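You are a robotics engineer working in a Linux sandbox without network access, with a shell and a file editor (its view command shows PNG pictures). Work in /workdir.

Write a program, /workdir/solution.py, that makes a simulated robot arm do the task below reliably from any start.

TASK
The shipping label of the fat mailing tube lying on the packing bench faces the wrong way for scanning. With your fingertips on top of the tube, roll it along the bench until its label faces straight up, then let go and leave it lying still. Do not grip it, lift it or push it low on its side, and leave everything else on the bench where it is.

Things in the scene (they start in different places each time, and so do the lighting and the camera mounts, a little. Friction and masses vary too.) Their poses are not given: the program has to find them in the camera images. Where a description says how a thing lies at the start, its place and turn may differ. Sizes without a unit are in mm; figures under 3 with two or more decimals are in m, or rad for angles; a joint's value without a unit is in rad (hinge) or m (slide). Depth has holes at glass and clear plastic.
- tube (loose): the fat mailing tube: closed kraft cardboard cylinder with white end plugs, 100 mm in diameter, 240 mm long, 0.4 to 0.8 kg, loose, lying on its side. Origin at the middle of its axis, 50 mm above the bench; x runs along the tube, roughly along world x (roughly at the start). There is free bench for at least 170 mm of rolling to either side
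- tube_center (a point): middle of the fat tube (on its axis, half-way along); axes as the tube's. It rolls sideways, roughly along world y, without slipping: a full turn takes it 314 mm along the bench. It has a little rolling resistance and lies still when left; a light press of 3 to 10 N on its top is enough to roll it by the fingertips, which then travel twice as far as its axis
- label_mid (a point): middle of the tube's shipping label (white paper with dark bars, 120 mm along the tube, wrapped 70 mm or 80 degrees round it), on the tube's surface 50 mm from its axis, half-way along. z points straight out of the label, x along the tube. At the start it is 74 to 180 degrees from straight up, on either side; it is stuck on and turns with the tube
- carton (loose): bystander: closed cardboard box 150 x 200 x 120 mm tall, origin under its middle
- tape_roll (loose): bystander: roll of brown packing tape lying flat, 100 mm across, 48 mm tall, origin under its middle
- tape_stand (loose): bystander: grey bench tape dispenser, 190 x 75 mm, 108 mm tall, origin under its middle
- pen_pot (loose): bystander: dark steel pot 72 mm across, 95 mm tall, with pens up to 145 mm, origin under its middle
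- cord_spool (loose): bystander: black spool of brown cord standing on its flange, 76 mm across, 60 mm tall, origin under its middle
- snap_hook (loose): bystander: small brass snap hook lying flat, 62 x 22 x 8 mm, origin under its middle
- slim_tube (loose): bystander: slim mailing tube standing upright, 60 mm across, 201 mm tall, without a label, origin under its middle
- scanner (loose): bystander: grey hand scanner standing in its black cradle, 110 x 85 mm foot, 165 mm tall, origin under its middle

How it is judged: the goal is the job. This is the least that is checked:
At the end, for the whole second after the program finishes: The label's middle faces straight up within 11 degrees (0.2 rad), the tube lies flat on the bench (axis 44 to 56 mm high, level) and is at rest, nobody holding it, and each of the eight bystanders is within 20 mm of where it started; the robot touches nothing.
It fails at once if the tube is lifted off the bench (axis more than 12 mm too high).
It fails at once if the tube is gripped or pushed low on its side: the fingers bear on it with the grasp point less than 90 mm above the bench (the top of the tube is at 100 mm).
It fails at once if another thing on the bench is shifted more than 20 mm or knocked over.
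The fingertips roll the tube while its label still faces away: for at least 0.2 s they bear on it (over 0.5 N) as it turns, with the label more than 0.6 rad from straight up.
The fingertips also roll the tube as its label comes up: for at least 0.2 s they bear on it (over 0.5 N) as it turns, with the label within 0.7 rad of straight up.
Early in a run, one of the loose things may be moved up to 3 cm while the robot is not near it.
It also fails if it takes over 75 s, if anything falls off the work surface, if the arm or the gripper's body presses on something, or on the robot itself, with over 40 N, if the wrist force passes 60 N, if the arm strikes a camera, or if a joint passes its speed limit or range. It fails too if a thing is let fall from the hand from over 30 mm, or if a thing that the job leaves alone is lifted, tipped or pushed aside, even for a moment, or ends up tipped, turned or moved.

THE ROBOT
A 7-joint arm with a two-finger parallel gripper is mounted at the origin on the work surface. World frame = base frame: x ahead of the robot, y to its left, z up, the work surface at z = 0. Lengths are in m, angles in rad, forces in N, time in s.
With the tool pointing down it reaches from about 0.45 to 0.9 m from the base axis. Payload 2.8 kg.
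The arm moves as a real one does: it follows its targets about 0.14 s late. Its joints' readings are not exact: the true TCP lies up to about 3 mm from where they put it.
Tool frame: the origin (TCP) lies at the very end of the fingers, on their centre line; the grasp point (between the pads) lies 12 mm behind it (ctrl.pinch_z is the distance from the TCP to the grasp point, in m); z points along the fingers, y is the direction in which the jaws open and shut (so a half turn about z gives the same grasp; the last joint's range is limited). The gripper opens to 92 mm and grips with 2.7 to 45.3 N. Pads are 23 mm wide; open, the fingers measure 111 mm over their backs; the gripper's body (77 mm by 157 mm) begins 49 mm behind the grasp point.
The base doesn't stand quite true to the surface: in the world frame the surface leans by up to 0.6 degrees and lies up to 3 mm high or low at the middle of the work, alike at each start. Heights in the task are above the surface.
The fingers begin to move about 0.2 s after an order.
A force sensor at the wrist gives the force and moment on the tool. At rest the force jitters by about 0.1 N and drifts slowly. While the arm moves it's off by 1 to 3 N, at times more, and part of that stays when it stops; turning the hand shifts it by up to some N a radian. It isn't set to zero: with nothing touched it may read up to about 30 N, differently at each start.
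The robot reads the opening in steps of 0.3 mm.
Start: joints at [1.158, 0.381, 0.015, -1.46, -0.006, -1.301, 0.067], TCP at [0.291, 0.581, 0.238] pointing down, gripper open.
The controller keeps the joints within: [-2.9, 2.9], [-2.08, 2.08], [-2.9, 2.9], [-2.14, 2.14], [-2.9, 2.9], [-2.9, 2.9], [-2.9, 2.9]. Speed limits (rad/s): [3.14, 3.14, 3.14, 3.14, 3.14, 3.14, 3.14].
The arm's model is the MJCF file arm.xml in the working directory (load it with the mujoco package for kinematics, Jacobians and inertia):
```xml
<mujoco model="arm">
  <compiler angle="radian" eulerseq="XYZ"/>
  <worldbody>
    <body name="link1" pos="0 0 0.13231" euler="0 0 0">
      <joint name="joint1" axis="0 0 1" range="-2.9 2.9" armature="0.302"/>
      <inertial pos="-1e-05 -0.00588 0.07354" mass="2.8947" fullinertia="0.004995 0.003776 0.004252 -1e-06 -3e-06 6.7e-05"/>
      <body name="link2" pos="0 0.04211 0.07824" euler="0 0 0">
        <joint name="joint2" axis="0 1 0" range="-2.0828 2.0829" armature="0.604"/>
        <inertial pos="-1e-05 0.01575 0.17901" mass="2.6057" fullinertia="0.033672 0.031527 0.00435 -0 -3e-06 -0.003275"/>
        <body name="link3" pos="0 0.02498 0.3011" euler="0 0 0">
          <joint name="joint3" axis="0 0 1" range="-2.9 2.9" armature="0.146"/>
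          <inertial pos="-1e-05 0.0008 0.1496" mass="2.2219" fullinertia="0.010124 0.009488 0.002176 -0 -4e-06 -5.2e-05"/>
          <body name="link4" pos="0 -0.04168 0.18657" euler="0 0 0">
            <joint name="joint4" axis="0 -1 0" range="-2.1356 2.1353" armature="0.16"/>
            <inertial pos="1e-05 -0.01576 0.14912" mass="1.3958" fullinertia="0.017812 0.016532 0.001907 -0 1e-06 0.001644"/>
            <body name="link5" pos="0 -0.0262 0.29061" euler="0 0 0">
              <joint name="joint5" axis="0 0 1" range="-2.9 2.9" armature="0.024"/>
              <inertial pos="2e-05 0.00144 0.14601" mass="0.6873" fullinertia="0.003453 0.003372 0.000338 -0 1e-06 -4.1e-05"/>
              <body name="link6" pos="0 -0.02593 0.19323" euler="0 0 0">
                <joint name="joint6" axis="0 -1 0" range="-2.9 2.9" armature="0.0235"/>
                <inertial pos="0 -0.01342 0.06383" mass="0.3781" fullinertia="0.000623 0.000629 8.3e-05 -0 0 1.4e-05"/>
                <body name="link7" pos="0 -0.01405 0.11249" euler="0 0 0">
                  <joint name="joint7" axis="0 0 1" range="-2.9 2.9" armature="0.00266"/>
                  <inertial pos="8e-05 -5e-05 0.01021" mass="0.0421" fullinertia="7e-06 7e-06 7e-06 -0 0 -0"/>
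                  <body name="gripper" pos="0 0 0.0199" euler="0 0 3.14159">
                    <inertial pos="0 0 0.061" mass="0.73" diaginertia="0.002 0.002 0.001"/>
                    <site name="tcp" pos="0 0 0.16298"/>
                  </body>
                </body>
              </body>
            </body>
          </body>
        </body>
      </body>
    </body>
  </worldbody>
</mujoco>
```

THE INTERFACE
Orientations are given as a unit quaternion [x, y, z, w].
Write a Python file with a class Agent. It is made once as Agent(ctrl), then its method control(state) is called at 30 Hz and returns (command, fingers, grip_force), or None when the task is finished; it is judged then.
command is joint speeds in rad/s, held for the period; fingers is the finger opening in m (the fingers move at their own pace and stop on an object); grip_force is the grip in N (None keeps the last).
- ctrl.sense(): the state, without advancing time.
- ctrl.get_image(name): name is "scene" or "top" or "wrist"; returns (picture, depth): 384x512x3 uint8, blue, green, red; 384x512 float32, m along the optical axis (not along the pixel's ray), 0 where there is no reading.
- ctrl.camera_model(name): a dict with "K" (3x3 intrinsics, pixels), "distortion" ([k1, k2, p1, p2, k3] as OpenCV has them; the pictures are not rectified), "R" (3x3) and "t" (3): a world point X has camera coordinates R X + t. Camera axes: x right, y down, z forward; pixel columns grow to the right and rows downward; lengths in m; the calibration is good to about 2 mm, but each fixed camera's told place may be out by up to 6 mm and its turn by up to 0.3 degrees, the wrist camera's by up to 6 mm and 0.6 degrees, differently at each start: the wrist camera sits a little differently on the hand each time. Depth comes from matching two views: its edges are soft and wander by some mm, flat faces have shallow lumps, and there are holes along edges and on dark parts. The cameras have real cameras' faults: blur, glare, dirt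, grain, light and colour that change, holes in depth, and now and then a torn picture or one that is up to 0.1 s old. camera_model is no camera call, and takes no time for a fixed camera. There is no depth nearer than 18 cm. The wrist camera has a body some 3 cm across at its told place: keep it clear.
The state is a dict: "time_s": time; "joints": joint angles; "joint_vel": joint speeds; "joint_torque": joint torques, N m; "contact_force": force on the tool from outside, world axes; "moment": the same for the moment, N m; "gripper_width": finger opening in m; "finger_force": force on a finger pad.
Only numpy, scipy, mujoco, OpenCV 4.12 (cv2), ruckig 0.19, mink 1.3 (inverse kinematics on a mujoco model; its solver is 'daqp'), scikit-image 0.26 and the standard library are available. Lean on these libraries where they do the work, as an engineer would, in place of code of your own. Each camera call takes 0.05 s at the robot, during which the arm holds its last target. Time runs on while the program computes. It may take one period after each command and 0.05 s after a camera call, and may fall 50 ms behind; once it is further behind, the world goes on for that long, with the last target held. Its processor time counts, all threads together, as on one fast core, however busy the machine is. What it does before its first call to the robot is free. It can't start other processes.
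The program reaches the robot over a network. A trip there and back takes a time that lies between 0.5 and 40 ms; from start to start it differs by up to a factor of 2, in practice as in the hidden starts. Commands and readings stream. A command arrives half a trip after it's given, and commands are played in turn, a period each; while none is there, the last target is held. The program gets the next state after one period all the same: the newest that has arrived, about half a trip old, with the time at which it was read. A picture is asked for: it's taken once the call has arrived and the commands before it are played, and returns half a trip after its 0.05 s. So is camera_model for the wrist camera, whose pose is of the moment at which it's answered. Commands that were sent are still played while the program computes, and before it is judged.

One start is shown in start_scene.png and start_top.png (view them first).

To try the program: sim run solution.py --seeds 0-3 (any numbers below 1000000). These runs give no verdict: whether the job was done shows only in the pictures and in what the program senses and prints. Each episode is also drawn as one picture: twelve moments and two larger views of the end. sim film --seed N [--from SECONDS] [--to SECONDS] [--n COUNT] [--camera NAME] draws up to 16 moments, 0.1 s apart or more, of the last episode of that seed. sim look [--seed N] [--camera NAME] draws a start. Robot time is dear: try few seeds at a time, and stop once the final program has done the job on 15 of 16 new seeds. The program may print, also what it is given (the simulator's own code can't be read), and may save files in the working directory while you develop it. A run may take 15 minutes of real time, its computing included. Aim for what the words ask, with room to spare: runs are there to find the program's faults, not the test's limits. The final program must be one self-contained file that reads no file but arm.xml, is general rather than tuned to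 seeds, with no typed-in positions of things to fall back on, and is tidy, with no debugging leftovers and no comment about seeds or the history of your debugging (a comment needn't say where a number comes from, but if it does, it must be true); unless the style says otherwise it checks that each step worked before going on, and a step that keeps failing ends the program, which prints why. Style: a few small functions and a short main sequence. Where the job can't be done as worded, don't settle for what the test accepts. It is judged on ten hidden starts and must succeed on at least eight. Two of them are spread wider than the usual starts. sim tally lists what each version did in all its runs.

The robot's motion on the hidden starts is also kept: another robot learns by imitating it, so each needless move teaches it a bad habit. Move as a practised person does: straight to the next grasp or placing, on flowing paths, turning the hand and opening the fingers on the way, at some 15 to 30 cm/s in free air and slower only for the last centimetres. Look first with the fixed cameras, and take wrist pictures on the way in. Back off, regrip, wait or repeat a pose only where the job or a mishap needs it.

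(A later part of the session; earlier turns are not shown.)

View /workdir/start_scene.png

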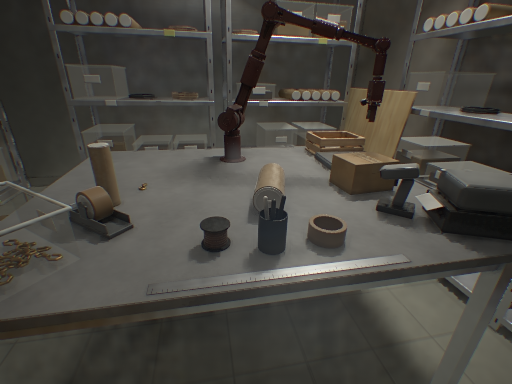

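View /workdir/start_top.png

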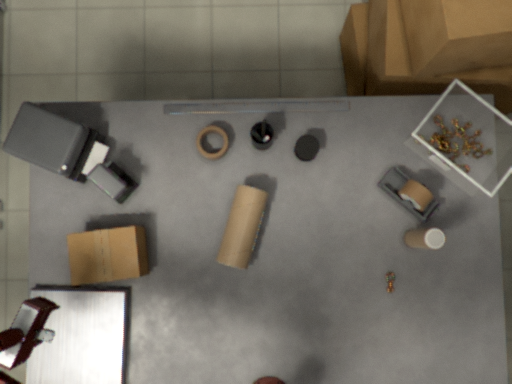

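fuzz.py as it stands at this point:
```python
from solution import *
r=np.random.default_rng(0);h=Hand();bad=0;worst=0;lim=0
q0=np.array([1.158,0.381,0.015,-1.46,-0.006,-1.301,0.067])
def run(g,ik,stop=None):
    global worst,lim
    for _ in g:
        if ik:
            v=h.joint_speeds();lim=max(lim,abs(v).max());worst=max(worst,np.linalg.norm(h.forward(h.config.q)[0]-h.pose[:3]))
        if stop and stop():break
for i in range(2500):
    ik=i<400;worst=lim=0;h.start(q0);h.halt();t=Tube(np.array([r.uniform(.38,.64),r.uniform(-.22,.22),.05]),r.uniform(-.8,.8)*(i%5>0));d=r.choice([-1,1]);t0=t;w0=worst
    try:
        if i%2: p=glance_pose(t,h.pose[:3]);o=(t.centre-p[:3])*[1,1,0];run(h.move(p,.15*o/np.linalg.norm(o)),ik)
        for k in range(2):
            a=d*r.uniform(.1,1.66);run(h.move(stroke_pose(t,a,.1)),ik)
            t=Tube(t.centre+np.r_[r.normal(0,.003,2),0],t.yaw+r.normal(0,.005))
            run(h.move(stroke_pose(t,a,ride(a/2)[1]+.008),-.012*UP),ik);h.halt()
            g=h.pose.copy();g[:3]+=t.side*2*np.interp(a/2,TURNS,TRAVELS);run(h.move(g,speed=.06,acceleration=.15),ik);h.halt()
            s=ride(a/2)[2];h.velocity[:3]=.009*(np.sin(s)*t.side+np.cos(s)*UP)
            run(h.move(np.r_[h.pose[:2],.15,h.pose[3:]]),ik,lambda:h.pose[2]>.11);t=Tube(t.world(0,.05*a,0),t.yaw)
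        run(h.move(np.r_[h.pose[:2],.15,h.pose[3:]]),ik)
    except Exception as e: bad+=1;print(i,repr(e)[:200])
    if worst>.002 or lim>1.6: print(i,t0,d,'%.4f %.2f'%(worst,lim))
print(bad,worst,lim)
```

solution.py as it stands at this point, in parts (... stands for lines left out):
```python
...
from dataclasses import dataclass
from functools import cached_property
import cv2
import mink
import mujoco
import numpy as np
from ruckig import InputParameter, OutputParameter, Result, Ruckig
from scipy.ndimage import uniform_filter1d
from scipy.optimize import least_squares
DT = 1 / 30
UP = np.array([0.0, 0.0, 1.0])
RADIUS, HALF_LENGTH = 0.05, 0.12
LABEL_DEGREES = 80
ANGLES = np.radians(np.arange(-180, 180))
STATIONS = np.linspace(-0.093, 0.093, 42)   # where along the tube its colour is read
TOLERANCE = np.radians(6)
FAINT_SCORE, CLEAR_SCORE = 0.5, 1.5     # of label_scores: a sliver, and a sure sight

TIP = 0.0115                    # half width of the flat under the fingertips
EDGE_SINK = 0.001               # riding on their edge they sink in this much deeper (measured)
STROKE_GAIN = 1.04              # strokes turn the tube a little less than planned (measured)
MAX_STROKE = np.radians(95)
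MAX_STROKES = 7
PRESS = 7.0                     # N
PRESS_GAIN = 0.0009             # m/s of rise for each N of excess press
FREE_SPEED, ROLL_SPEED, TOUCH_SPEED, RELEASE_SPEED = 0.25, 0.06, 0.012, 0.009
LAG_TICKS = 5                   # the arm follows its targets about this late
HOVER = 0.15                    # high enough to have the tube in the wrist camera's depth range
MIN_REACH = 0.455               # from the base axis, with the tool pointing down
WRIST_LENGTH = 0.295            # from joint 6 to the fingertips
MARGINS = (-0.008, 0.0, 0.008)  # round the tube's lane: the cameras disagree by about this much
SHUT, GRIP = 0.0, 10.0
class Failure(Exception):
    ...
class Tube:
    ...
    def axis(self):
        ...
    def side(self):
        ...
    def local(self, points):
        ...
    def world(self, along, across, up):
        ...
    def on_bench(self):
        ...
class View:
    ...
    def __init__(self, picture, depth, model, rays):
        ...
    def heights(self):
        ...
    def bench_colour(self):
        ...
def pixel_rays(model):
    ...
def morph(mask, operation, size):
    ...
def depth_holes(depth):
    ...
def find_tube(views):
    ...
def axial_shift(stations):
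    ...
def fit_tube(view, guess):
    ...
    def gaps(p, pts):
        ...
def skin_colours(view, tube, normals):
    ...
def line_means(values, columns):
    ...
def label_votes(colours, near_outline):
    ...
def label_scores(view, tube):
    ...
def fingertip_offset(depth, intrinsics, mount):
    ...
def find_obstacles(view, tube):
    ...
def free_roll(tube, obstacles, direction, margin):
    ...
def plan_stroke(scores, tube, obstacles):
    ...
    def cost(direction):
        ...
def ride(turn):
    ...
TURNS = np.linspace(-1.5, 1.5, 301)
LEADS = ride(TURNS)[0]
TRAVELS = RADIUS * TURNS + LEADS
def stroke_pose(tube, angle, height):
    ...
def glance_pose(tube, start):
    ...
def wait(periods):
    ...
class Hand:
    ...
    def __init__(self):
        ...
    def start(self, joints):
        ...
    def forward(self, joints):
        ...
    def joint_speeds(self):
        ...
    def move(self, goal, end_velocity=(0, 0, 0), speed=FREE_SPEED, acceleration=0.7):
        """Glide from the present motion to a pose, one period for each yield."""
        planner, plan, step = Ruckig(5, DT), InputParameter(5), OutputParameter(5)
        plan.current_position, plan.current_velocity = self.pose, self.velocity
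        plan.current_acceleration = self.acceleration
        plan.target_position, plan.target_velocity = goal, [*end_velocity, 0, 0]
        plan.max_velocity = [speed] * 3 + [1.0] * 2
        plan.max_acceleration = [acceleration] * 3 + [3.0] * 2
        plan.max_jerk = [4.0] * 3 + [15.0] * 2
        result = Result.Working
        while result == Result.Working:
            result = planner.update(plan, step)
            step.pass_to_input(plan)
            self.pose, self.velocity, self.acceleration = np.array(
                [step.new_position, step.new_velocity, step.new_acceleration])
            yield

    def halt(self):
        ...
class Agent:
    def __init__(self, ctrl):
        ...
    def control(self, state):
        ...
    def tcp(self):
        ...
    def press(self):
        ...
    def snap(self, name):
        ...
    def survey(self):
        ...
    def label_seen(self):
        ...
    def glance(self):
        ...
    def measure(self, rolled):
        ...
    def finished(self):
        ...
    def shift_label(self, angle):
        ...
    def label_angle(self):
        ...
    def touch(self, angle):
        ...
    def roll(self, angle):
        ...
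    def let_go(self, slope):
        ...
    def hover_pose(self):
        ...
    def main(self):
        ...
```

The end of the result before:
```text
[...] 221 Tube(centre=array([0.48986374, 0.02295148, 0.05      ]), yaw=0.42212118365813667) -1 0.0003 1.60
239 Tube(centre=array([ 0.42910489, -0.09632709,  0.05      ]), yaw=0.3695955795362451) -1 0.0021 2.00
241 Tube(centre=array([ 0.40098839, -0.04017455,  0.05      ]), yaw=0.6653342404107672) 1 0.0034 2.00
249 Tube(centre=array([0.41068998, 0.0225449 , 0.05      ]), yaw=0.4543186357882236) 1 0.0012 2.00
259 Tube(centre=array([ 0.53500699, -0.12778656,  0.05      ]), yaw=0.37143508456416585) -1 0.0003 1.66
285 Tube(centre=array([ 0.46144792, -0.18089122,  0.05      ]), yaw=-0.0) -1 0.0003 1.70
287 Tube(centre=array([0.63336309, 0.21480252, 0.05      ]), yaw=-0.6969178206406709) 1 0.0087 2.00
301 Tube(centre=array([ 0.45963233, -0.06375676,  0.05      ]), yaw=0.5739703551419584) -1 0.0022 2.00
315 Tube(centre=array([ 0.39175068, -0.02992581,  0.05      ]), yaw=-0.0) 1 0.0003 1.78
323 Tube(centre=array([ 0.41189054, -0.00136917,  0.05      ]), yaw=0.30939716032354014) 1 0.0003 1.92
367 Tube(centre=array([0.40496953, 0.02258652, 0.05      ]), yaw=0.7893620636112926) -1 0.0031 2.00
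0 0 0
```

```bash
cd /workdir; sed -i 's/\[speed\] \* 3 + \[1.0\] \* 2/[speed] * 3 + [0.75] * 2/' solution.py; python fuzz.py | wc -l; sim run solution.py --seeds 100-103; sim run solution.py --seeds 104-107
```

```text
19
seed 100: ran (10.5 s)
  peaks (forces smoothed over 0.04 s; joint_speed as a share of its limit): {'wrist_N': 12.52, 'joint_speed': 0.17}
  printed:
    Rolling the tube by -80 degrees
    Done: the label is -4 degrees from straight up
seed 101: ran (11.02 s)
  peaks (forces smoothed over 0.04 s; joint_speed as a share of its limit): {'wrist_N': 10.82, 'joint_speed': 0.26}
  printed:
    Rolling the tube by 83 degrees
    Done: the label is 1 degrees from straight up
seed 102: ran (15.77 s)
  peaks (forces smoothed over 0.04 s; joint_speed as a share of its limit): {'wrist_N': 15.56, 'joint_speed': 0.31}
  printed:
    Rolling the tube by -71 degrees
    Rolling the tube by -66 degrees
    Done: the label is -2 degrees from straight up
seed 103: ran (13.97 s)
  peaks (forces smoothed over 0.04 s; joint_speed as a share of its limit): {'wrist_N': 20.93, 'joint_speed': 0.27}
  printed:
    Rolling the tube by -52 degrees
    Rolling the tube by -48 degrees
    Done: the label is -4 degrees from straight up
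seed 100 drawn, picture: /workdir/pics/film_32_100.png
seed 101 drawn, picture: /workdir/pics/film_32_101.png
seed 102 drawn, picture: /workdir/pics/film_32_102.png
seed 103 drawn, picture: /workdir/pics/film_32_103.png
4 run
seed 104: ran (17.2 s)
  peaks (forces smoothed over 0.04 s; joint_speed as a share of its limit): {'wrist_N': 13.88, 'joint_speed': 0.3}
  printed:
    Rolling the tube by 95 degrees
    Rolling the tube by 65 degrees
    Done: the label is -1 degrees from straight up
seed 105: ran (21.02 s)
  peaks (forces smoothed over 0.04 s; joint_speed as a share of its limit): {'wrist_N': 16.89, 'joint_speed': 0.28}
  printed:
    Rolling the tube by -95 degrees
    Rolling the tube by -53 degrees
    Rolling the tube by -52 degrees
    Done: the label is -4 degrees from straight up
seed 106: ran (14.25 s)
  peaks (forces smoothed over 0.04 s; joint_speed as a share of its limit): {'wrist_N': 11.86, 'joint_speed': 0.23}
  printed:
    Rolling the tube by -82 degrees
    Rolling the tube by 6 degrees
    Done: the label is -3 degrees from straight up
seed 107: ran (16.89 s)
  peaks (forces smoothed over 0.04 s; joint_speed as a share of its limit): {'wrist_N': 16.51, 'joint_speed': 0.45}
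  printed:
    Rolling the tube by 95 degrees
    Rolling the tube by 84 degrees
    Done: the label is 0 degrees from straight up
seed 104 drawn, picture: /workdir/pics/film_36_104.png
seed 105 drawn, picture: /workdir/pics/film_36_105.png
seed 106 drawn, picture: /workdir/pics/film_36_106.png
seed 107 drawn, picture: /workdir/pics/film_36_107.png
4 run
```

```bash
cd /workdir; cat > chk.py <<'E'
import sys,glob,subprocess,cv2,numpy as np,re
T=[]
for s in sys.argv[1:]:
    f=max(glob.glob(f'pics/film_*_{s}.png'),key=lambda x:int(x.split('_')[1]));im=cv2.imread(f)
    st=cv2.imread(subprocess.run(['sim','look','--seed',s,'--camera','top'],capture_output=True,text=True).stdout.split()[-1])
    end=cv2.resize(im[675:,600:],(512,384),interpolation=cv2.INTER_AREA);w=cv2.resize(im[675:,:600],(512,384),interpolation=cv2.INTER_AREA)
    g=lambda x:cv2.equalizeHist(cv2.cvtColor(cv2.GaussianBlur(x,(3,3),0),cv2.COLOR_BGR2GRAY))
    o=np.dstack([g(end),g(end),g(st)]);cv2.putText(w,s,(200,30),0,1,(0,255,255),2);T.append(np.hstack([w,o]))
cv2.imwrite('a.png',np.vstack([np.hstack(T[i:i+2]) for i in range(0,len(T),2)]))
E
python chk.py 100 101 102 103 104 105 106 107
```

View /workdir/a.png

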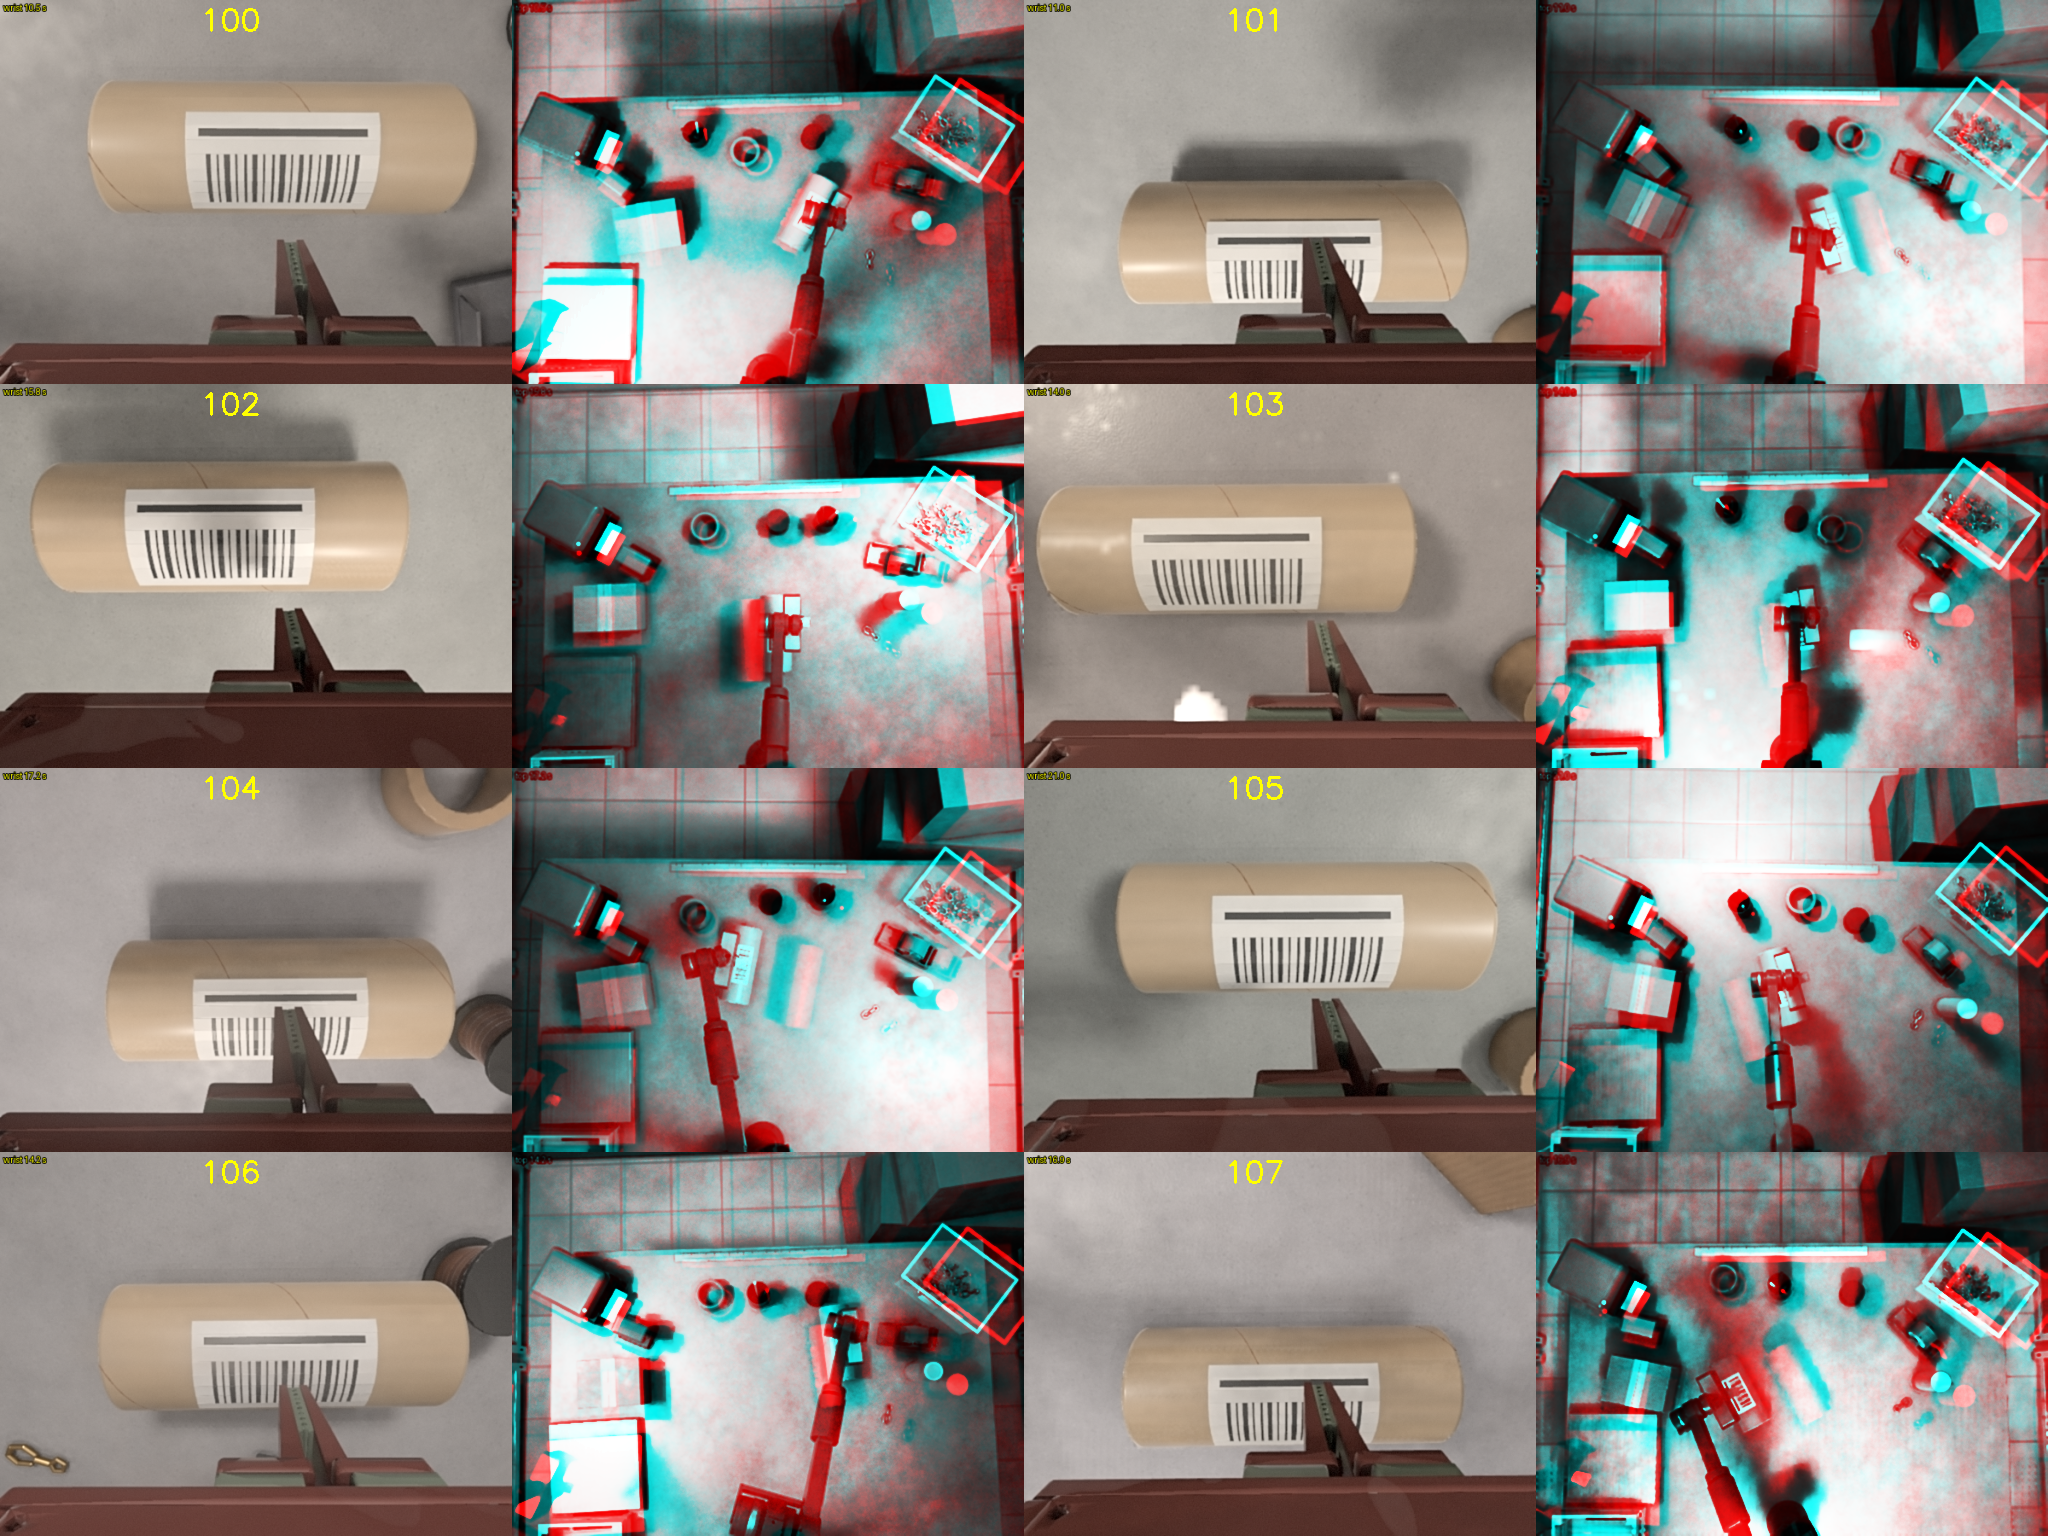

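```bash
cd /workdir; sed -i 's/STROKE_GAIN = 1.04 /STROKE_GAIN = 1.02 /' solution.py
python - <<'E'
s=open('chk.py').read()
s=s.replace("    o=np.dstack","""    sf=cv2.SIFT_create();(k1,d1),(k2,d2)=[sf.detectAndCompute(cv2.createCLAHE(3).apply(cv2.cvtColor(x,cv2.COLOR_BGR2GRAY)),None) for x in (end,st)]
    m=[a for a,b in cv2.BFMatcher().knnMatch(d1,d2,2) if a.distance<.8*b.distance]
    A,_=cv2.estimateAffinePartial2D(np.float32([k1[a.queryIdx].pt for a in m]),np.float32([k2[a.trainIdx].pt for a in m]),ransacReprojThreshold=1.5);end=cv2.warpAffine(end,A,(512,384))
    o=np.dstack""")
open('chk.py','w').write(s)
E
sim run solution.py --seeds 200-203 | grep -v drawn; sim run solution.py --seeds 204-207| grep -v drawn; python chk.py 200 201 202 203 204 205 206 207
```

View /workdir/a.png

```text
seed 200: ran (16.32 s)
  peaks (forces smoothed over 0.04 s; joint_speed as a share of its limit): {'wrist_N': 12.4, 'joint_speed': 0.24}
  printed:
    Rolling the tube by -95 degrees
    Rolling the tube by -68 degrees
    Done: the label is -2 degrees from straight up
seed 201: ran (15.8 s)
  peaks (forces smoothed over 0.04 s; joint_speed as a share of its limit): {'wrist_N': 15.12, 'joint_speed': 0.29}
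  printed:
    Rolling the tube by -71 degrees
    Rolling the tube by -66 degrees
    Done: the label is -3 degrees from straight up
seed 202: ran (15.31 s)
  peaks (forces smoothed over 0.04 s; joint_speed as a share of its limit): {'wrist_N': 13.72, 'joint_speed': 0.27}
  printed:
    Rolling the tube by 65 degrees
    Rolling the tube by 70 degrees
    Done: the label is -2 degrees from straight up
seed 203: ran (16.77 s)
  peaks (forces smoothed over 0.04 s; joint_speed as a share of its limit): {'wrist_N': 15.82, 'joint_speed': 0.28}
  printed:
    Rolling the tube by 95 degrees
    Rolling the tube by 44 degrees
    Done: the label is -4 degrees from straight up
4 run
seed 204: ran (10.46 s)
  peaks (forces smoothed over 0.04 s; joint_speed as a share of its limit): {'wrist_N': 11.69, 'joint_speed': 0.19}
  printed:
    Rolling the tube by 74 degrees
    Done: the label is -2 degrees from straight up
seed 205: ran (16.49 s)
  peaks (forces smoothed over 0.04 s; joint_speed as a share of its limit): {'wrist_N': 11.95, 'joint_speed': 0.38}
  printed:
    Rolling the tube by 95 degrees
    Rolling the tube by 66 degrees
    Done: the label is -1 degrees from straight up
seed 206: ran (13.82 s)
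  peaks (forces smoothed over 0.04 s; joint_speed as a share of its limit): {'wrist_N': 16.6, 'joint_speed': 0.23}
  printed:
    Rolling the tube by -48 degrees
    Rolling the tube by -47 degrees
    Done: the label is -3 degrees from straight up
seed 207: ran (14.77 s)
  peaks (forces smoothed over 0.04 s; joint_speed as a share of its limit): {'wrist_N': 15.82, 'joint_speed': 0.28}
  printed:
    Rolling the tube by -56 degrees
    Rolling the tube by -54 degrees
    Done: the label is -3 degrees from straight up
4 run
```

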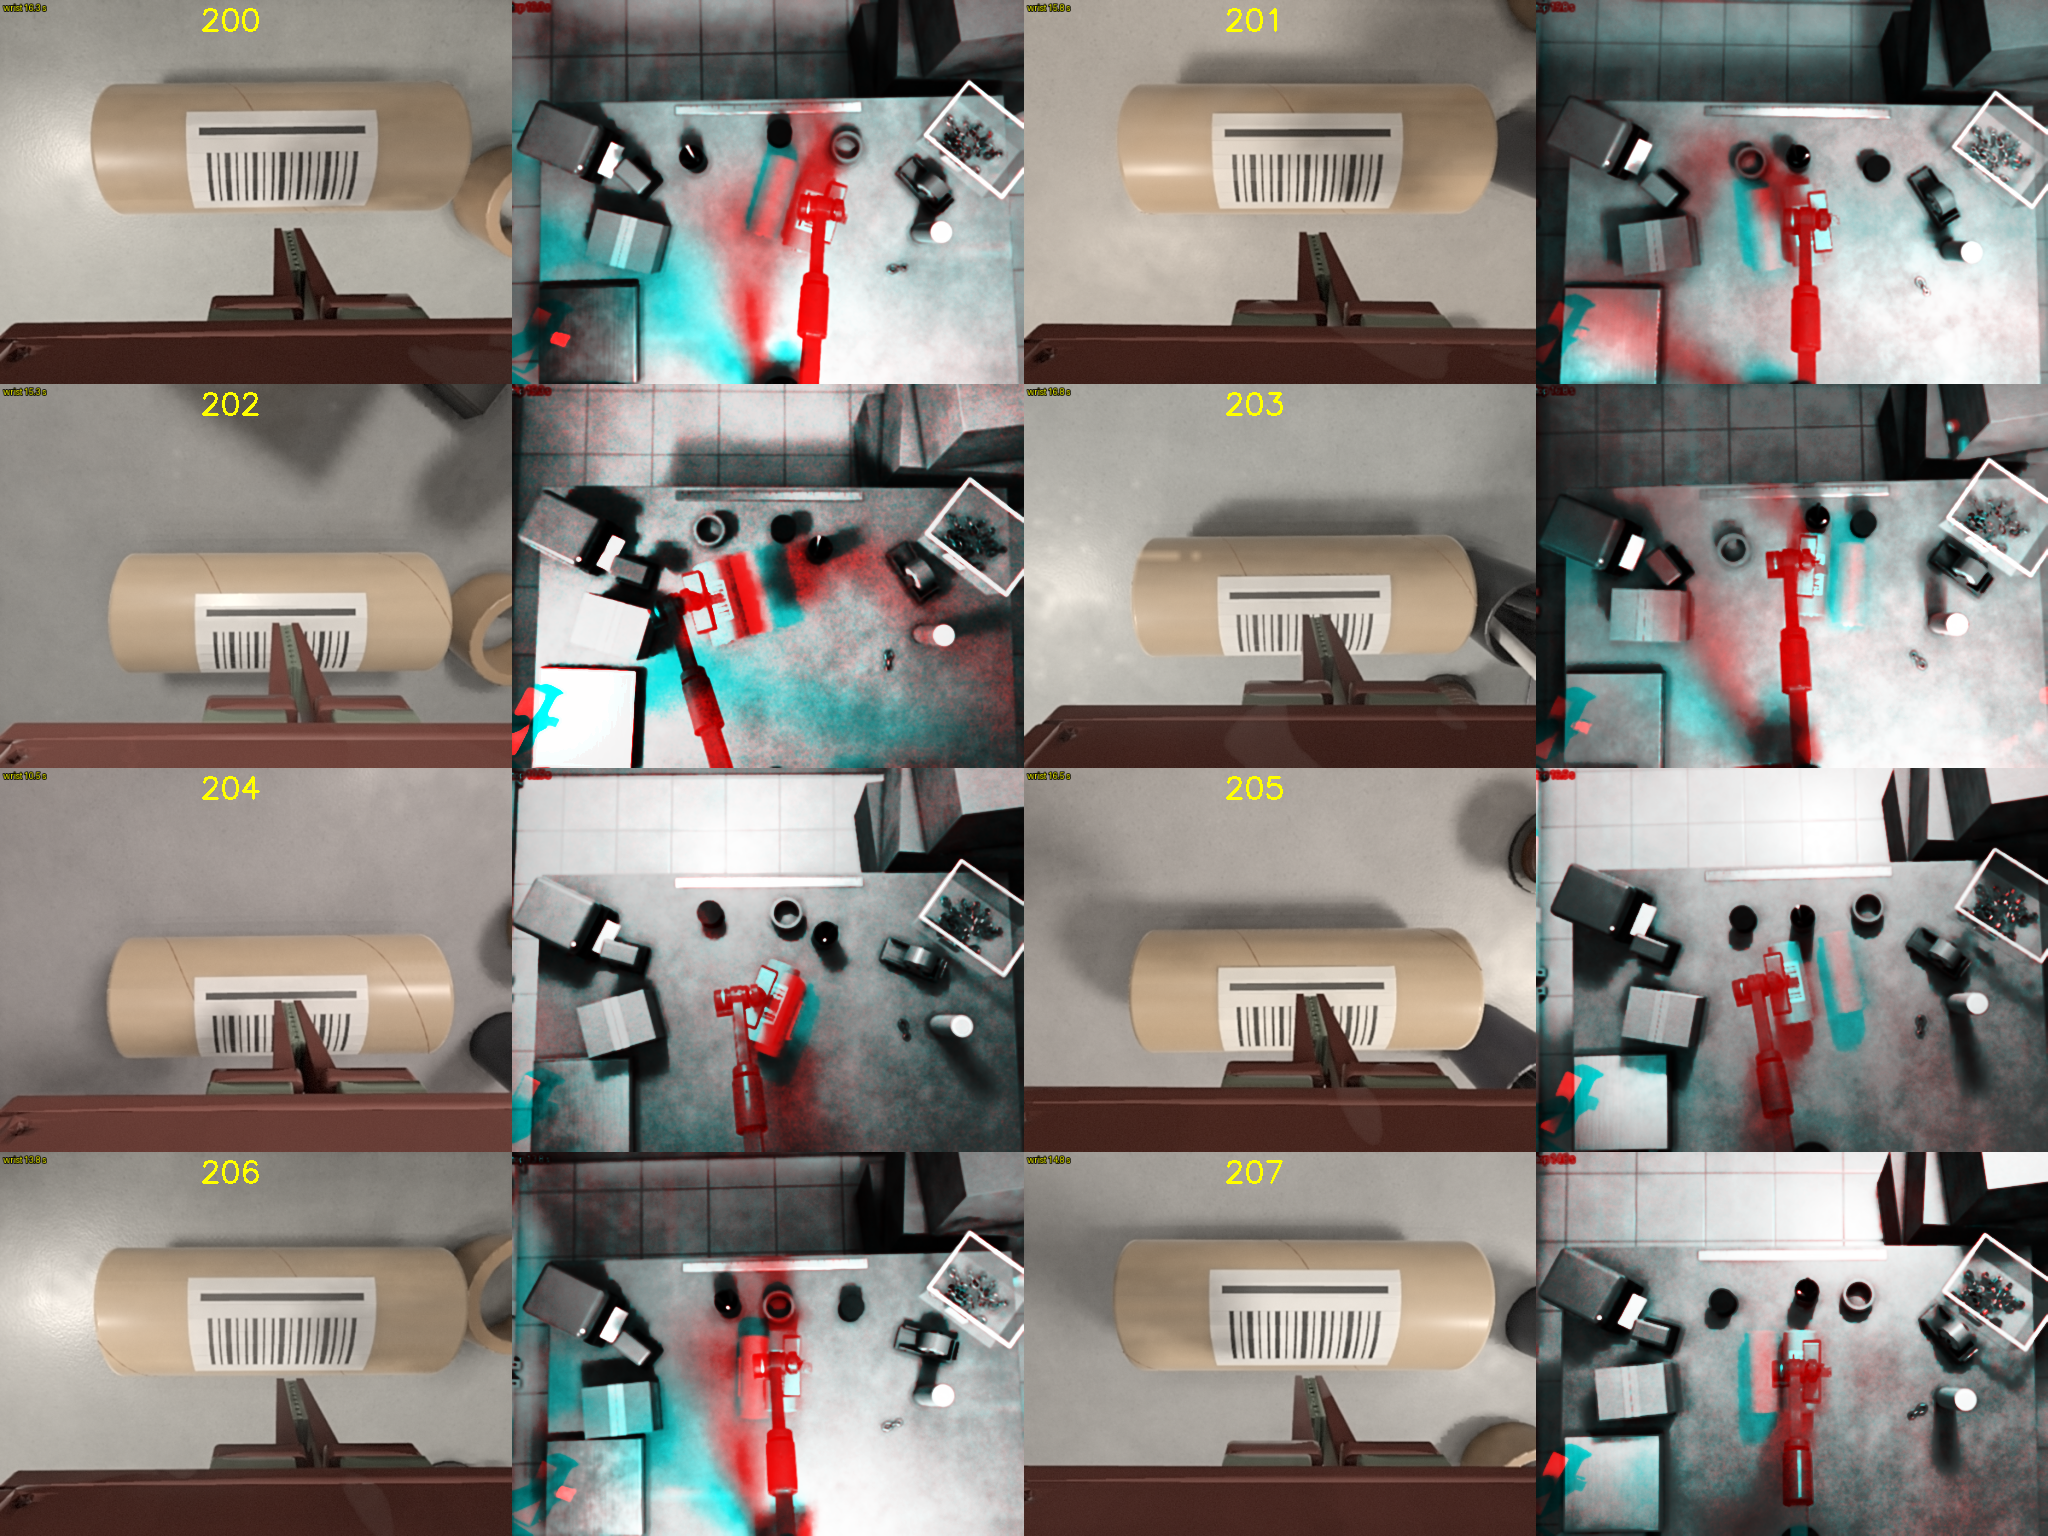

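```bash
cd /workdir; sim run solution.py --seeds 208-211 | grep -v drawn; sim run solution.py --seeds 212-215| grep -v drawn; python chk.py 208 209 210 211 212 213 214 215
```

View /workdir/a.png

```text
seed 208: ran (13.88 s)
  peaks (forces smoothed over 0.04 s; joint_speed as a share of its limit): {'wrist_N': 12.73, 'joint_speed': 0.25}
  printed:
    Rolling the tube by -90 degrees
    Rolling the tube by 7 degrees
    Done: the label is -1 degrees from straight up
seed 209: ran (13.74 s)
  peaks (forces smoothed over 0.04 s; joint_speed as a share of its limit): {'wrist_N': 13.43, 'joint_speed': 0.2}
  printed:
    Rolling the tube by 50 degrees
    Rolling the tube by 53 degrees
    Done: the label is -1 degrees from straight up
seed 210: ran (10.03 s)
  peaks (forces smoothed over 0.04 s; joint_speed as a share of its limit): {'wrist_N': 11.33, 'joint_speed': 0.25}
  printed:
    Rolling the tube by 76 degrees
    Done: the label is -1 degrees from straight up
seed 211: ran (15.83 s)
  peaks (forces smoothed over 0.04 s; joint_speed as a share of its limit): {'wrist_N': 11.94, 'joint_speed': 0.32}
  printed:
    Rolling the tube by 95 degrees
    Rolling the tube by 47 degrees
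    Done: the label is -3 degrees from straight up
4 run
seed 212: ran (15.23 s)
  peaks (forces smoothed over 0.04 s; joint_speed as a share of its limit): {'wrist_N': 13.74, 'joint_speed': 0.35}
  printed:
    Rolling the tube by 52 degrees
    Rolling the tube by 58 degrees
    Done: the label is -3 degrees from straight up
seed 213: ran (16.43 s)
  peaks (forces smoothed over 0.04 s; joint_speed as a share of its limit): {'wrist_N': 12.29, 'joint_speed': 0.3}
  printed:
    Rolling the tube by 95 degrees
    Rolling the tube by 62 degrees
    Done: the label is -1 degrees from straight up
seed 214: ran (16.93 s)
  peaks (forces smoothed over 0.04 s; joint_speed as a share of its limit): {'wrist_N': 13.72, 'joint_speed': 0.44}
  printed:
    Rolling the tube by 95 degrees
    Rolling the tube by 78 degrees
    Done: the label is 0 degrees from straight up
seed 215: ran (16.89 s)
  peaks (forces smoothed over 0.04 s; joint_speed as a share of its limit): {'wrist_N': 11.76, 'joint_speed': 0.37}
  printed:
    Rolling the tube by -95 degrees
    Rolling the tube by -75 degrees
    Done: the label is -3 degrees from straight up
4 run
```

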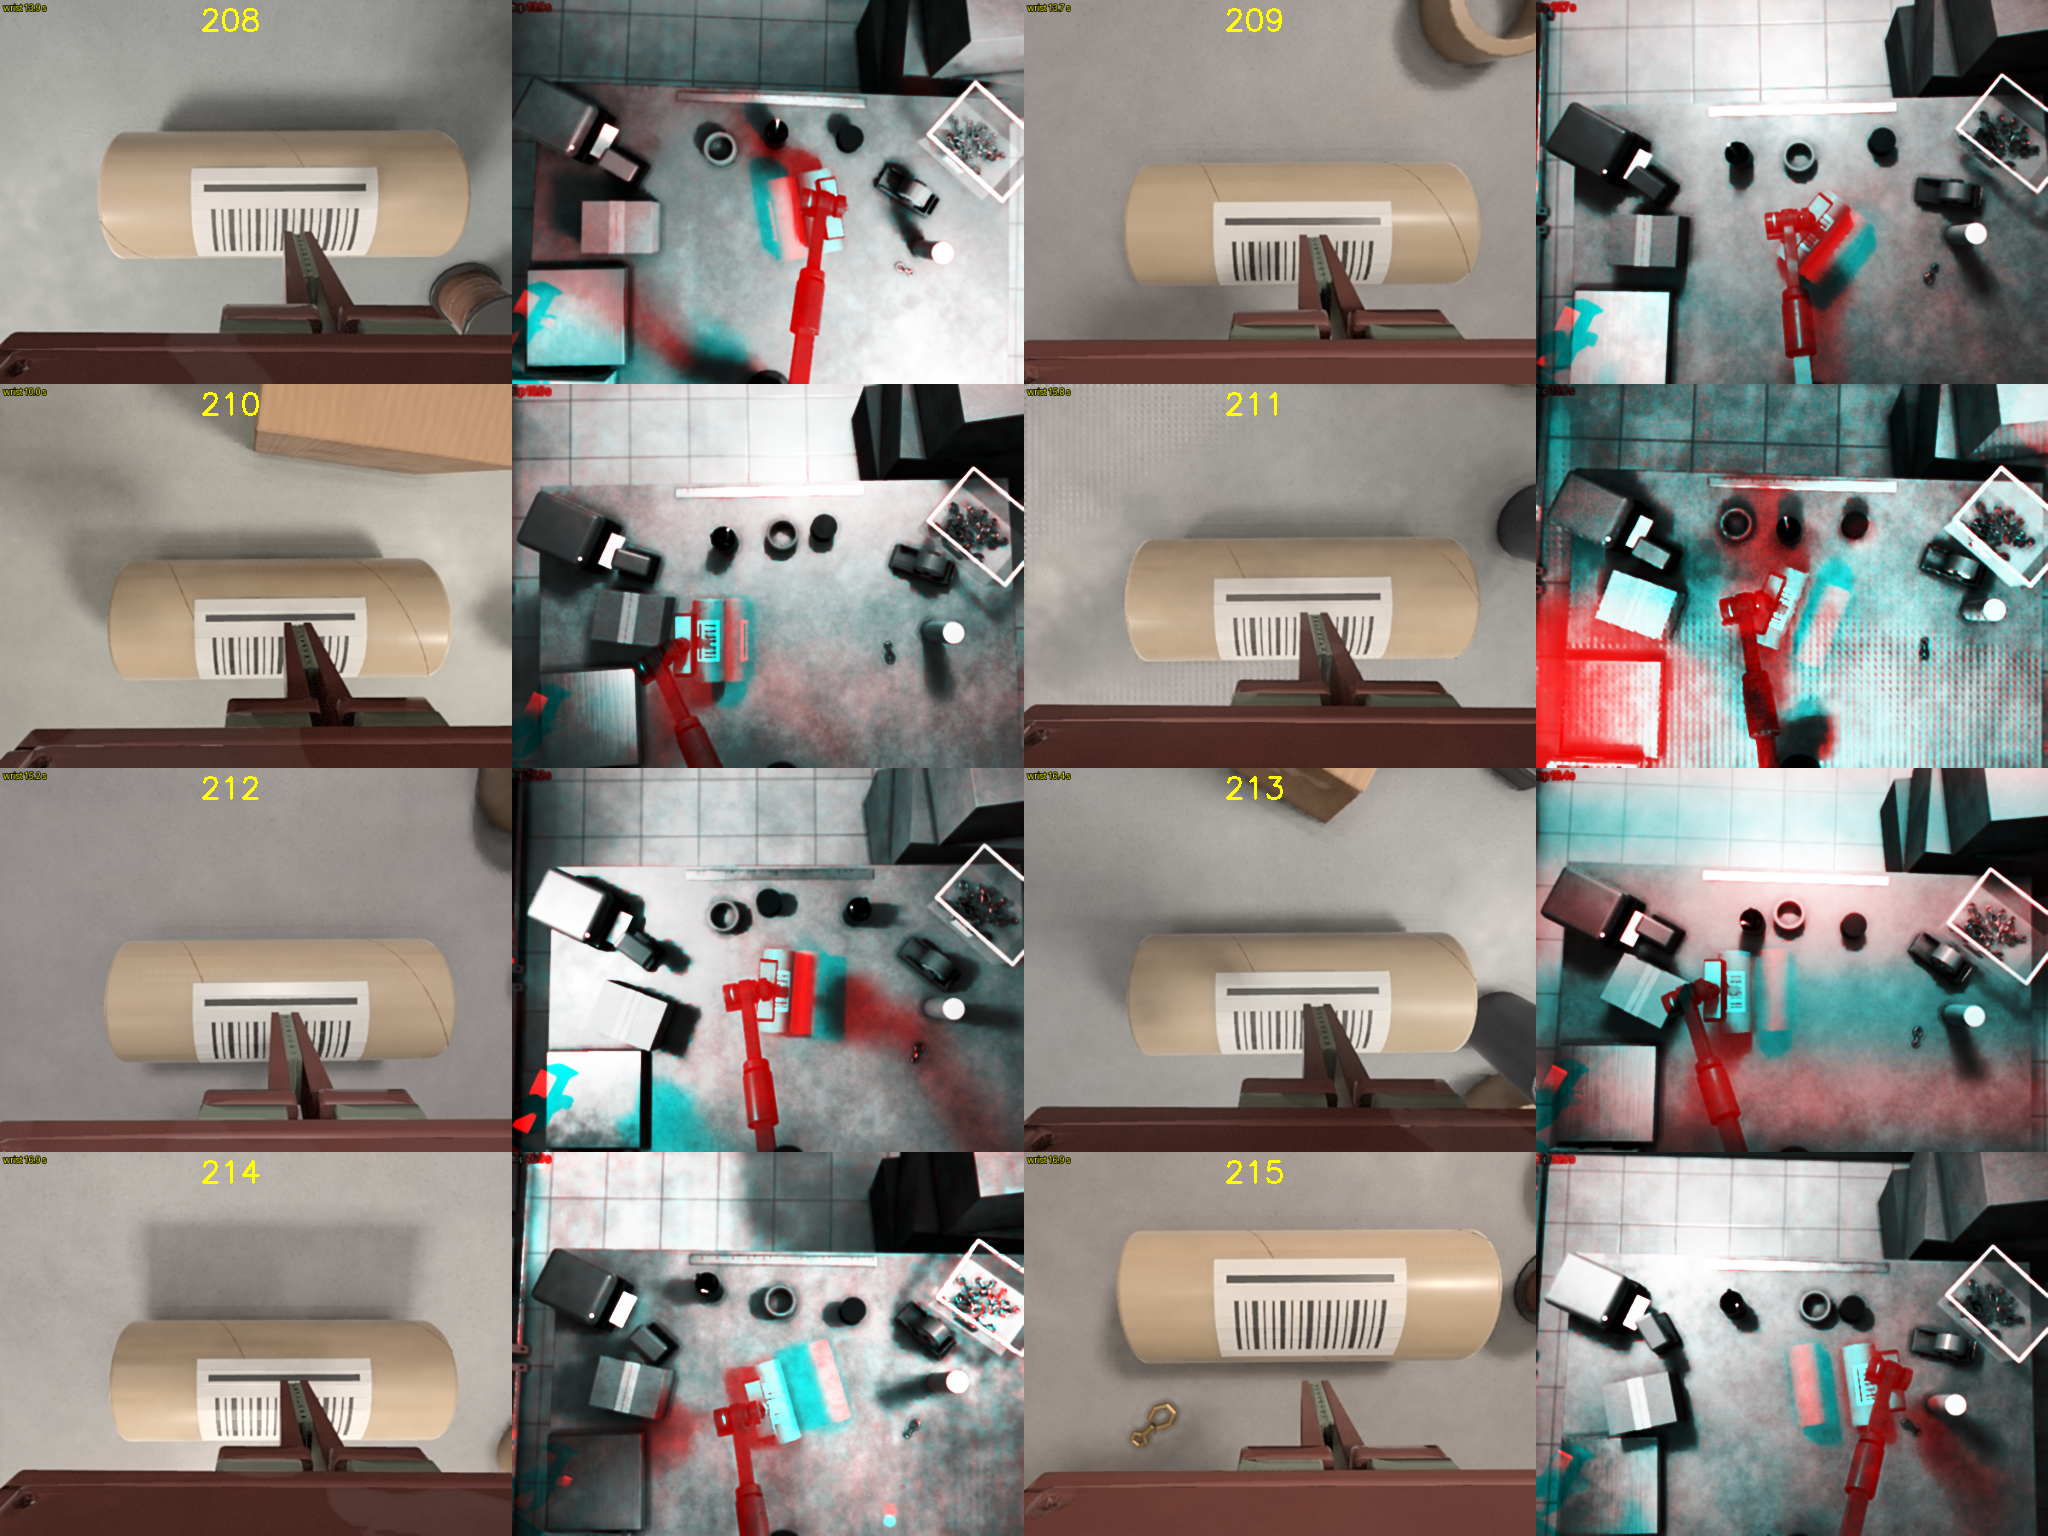

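```bash
cd /workdir; sim film --seed 214 --from 1.5 --to 10.5 --n 16 --camera scene; sim tally; mkdir -p /tmp/devwork; mv cap.py cap.log v*.py probe.py off*.py hook.py dev.py tr.py wp.py rel.py fuzz.py chk.py a.png b.png data /tmp/devwork/; rm -rf __pycache__; cp "$(ls -t pics/film* | head -1)" /tmp/devwork/last.png; ls; sed -n 1,50p solution.py; wc -l solution.py
```

View /tmp/devwork/last.png

```text
picture: /workdir/pics/part_0_214.png
version 1, cap.py: 8 runs, on seeds 0-7; peak wrist force 0 N, highest fall 0 mm, largest shift of a thing to be left alone 0 mm
version 2, probe.py: 2 runs, on seeds 4-5; peak wrist force 11 N, highest fall 0 mm, largest shift of a thing to be left alone 0 mm
version 3, dev.py: 2 runs, on seeds 4-5; peak wrist force 14 N, highest fall 0 mm, largest shift of a thing to be left alone 0 mm
version 4, dev.py: 5 runs, on seeds 0-3,7; peak wrist force 17 N, highest fall 0 mm, largest shift of a thing to be left alone 0 mm
version 5, dev.py: 6 runs, on seeds 2-3,8-11; peak wrist force 21 N, highest fall 0 mm, largest shift of a thing to be left alone 20 mm
version 6, dev.py: 5 runs, on seeds 2,10-13; peak wrist force 13 N, highest fall 0 mm, largest shift of a thing to be left alone 0 mm
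version 7, solution.py: 8 runs, on seeds 100-107; peak wrist force 21 N, highest fall 0 mm, largest shift of a thing to be left alone 0 mm
version 8, solution.py as it stands: 16 runs, on seeds 200-215; peak wrist force 17 N, highest fall 0 mm, largest shift of a thing to be left alone 0 mm
arm.xml
pics
solution.py
start_scene.png
start_top.png
"""Roll the fat mailing tube with the fingertips until its label faces up.

The shut fingertips land just behind the tube's top and ride over it, pressing
lightly. They go round with the tube, so to keep them on top a stroke is at most
about a quarter turn. After each one the wrist camera measures tube and label.

Angles round the tube count from straight up, positive towards Tube.side (the
robot's left), so that rolling towards that side raises them.
"""
from dataclasses import dataclass
from functools import cached_property

import cv2
import mink
import mujoco
import numpy as np
from ruckig import InputParameter, OutputParameter, Result, Ruckig
from scipy.ndimage import uniform_filter1d
from scipy.optimize import least_squares

DT = 1 / 30
UP = np.array([0.0, 0.0, 1.0])

RADIUS, HALF_LENGTH = 0.05, 0.12
LABEL_DEGREES = 80
ANGLES = np.radians(np.arange(-180, 180))
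STATIONS = np.linspace(-0.093, 0.093, 42)   # where along the tube its colour is read
TOLERANCE = np.radians(6)
FAINT_SCORE, CLEAR_SCORE = 0.5, 1.5     # of label_scores: a sliver, and a sure sight

TIP = 0.0115                    # half width of the flat under the fingertips
EDGE_SINK = 0.001               # riding on their edge they sink in this much deeper (measured)
STROKE_GAIN = 1.02              # strokes turn the tube a little less than planned (measured)
MAX_STROKE = np.radians(95)
MAX_STROKES = 7
PRESS = 7.0                     # N
PRESS_GAIN = 0.0009             # m/s of rise for each N of excess press
FREE_SPEED, ROLL_SPEED, TOUCH_SPEED, RELEASE_SPEED = 0.25, 0.06, 0.012, 0.009
LAG_TICKS = 5                   # the arm follows its targets about this late
HOVER = 0.15                    # high enough to have the tube in the wrist camera's depth range
MIN_REACH = 0.455               # from the base axis, with the tool pointing down
WRIST_LENGTH = 0.295            # from joint 6 to the fingertips
MARGINS = (-0.008, 0.0, 0.008)  # round the tube's lane: the cameras disagree by about this much
SHUT, GRIP = 0.0, 10.0


class Failure(Exception):
    """The job cannot go on; the message says why."""


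590 solution.py
```

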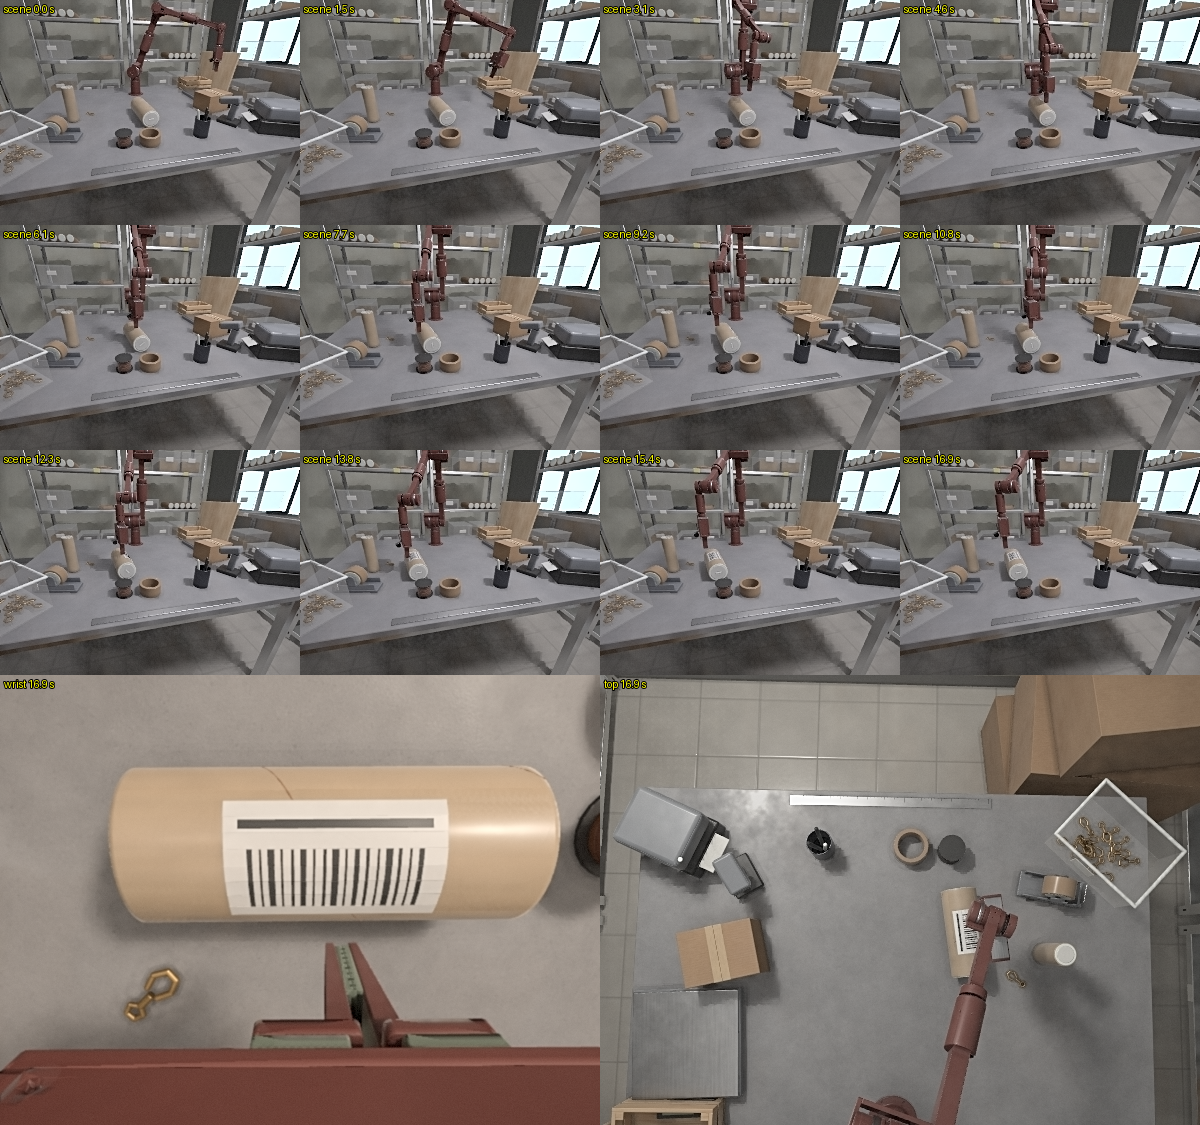

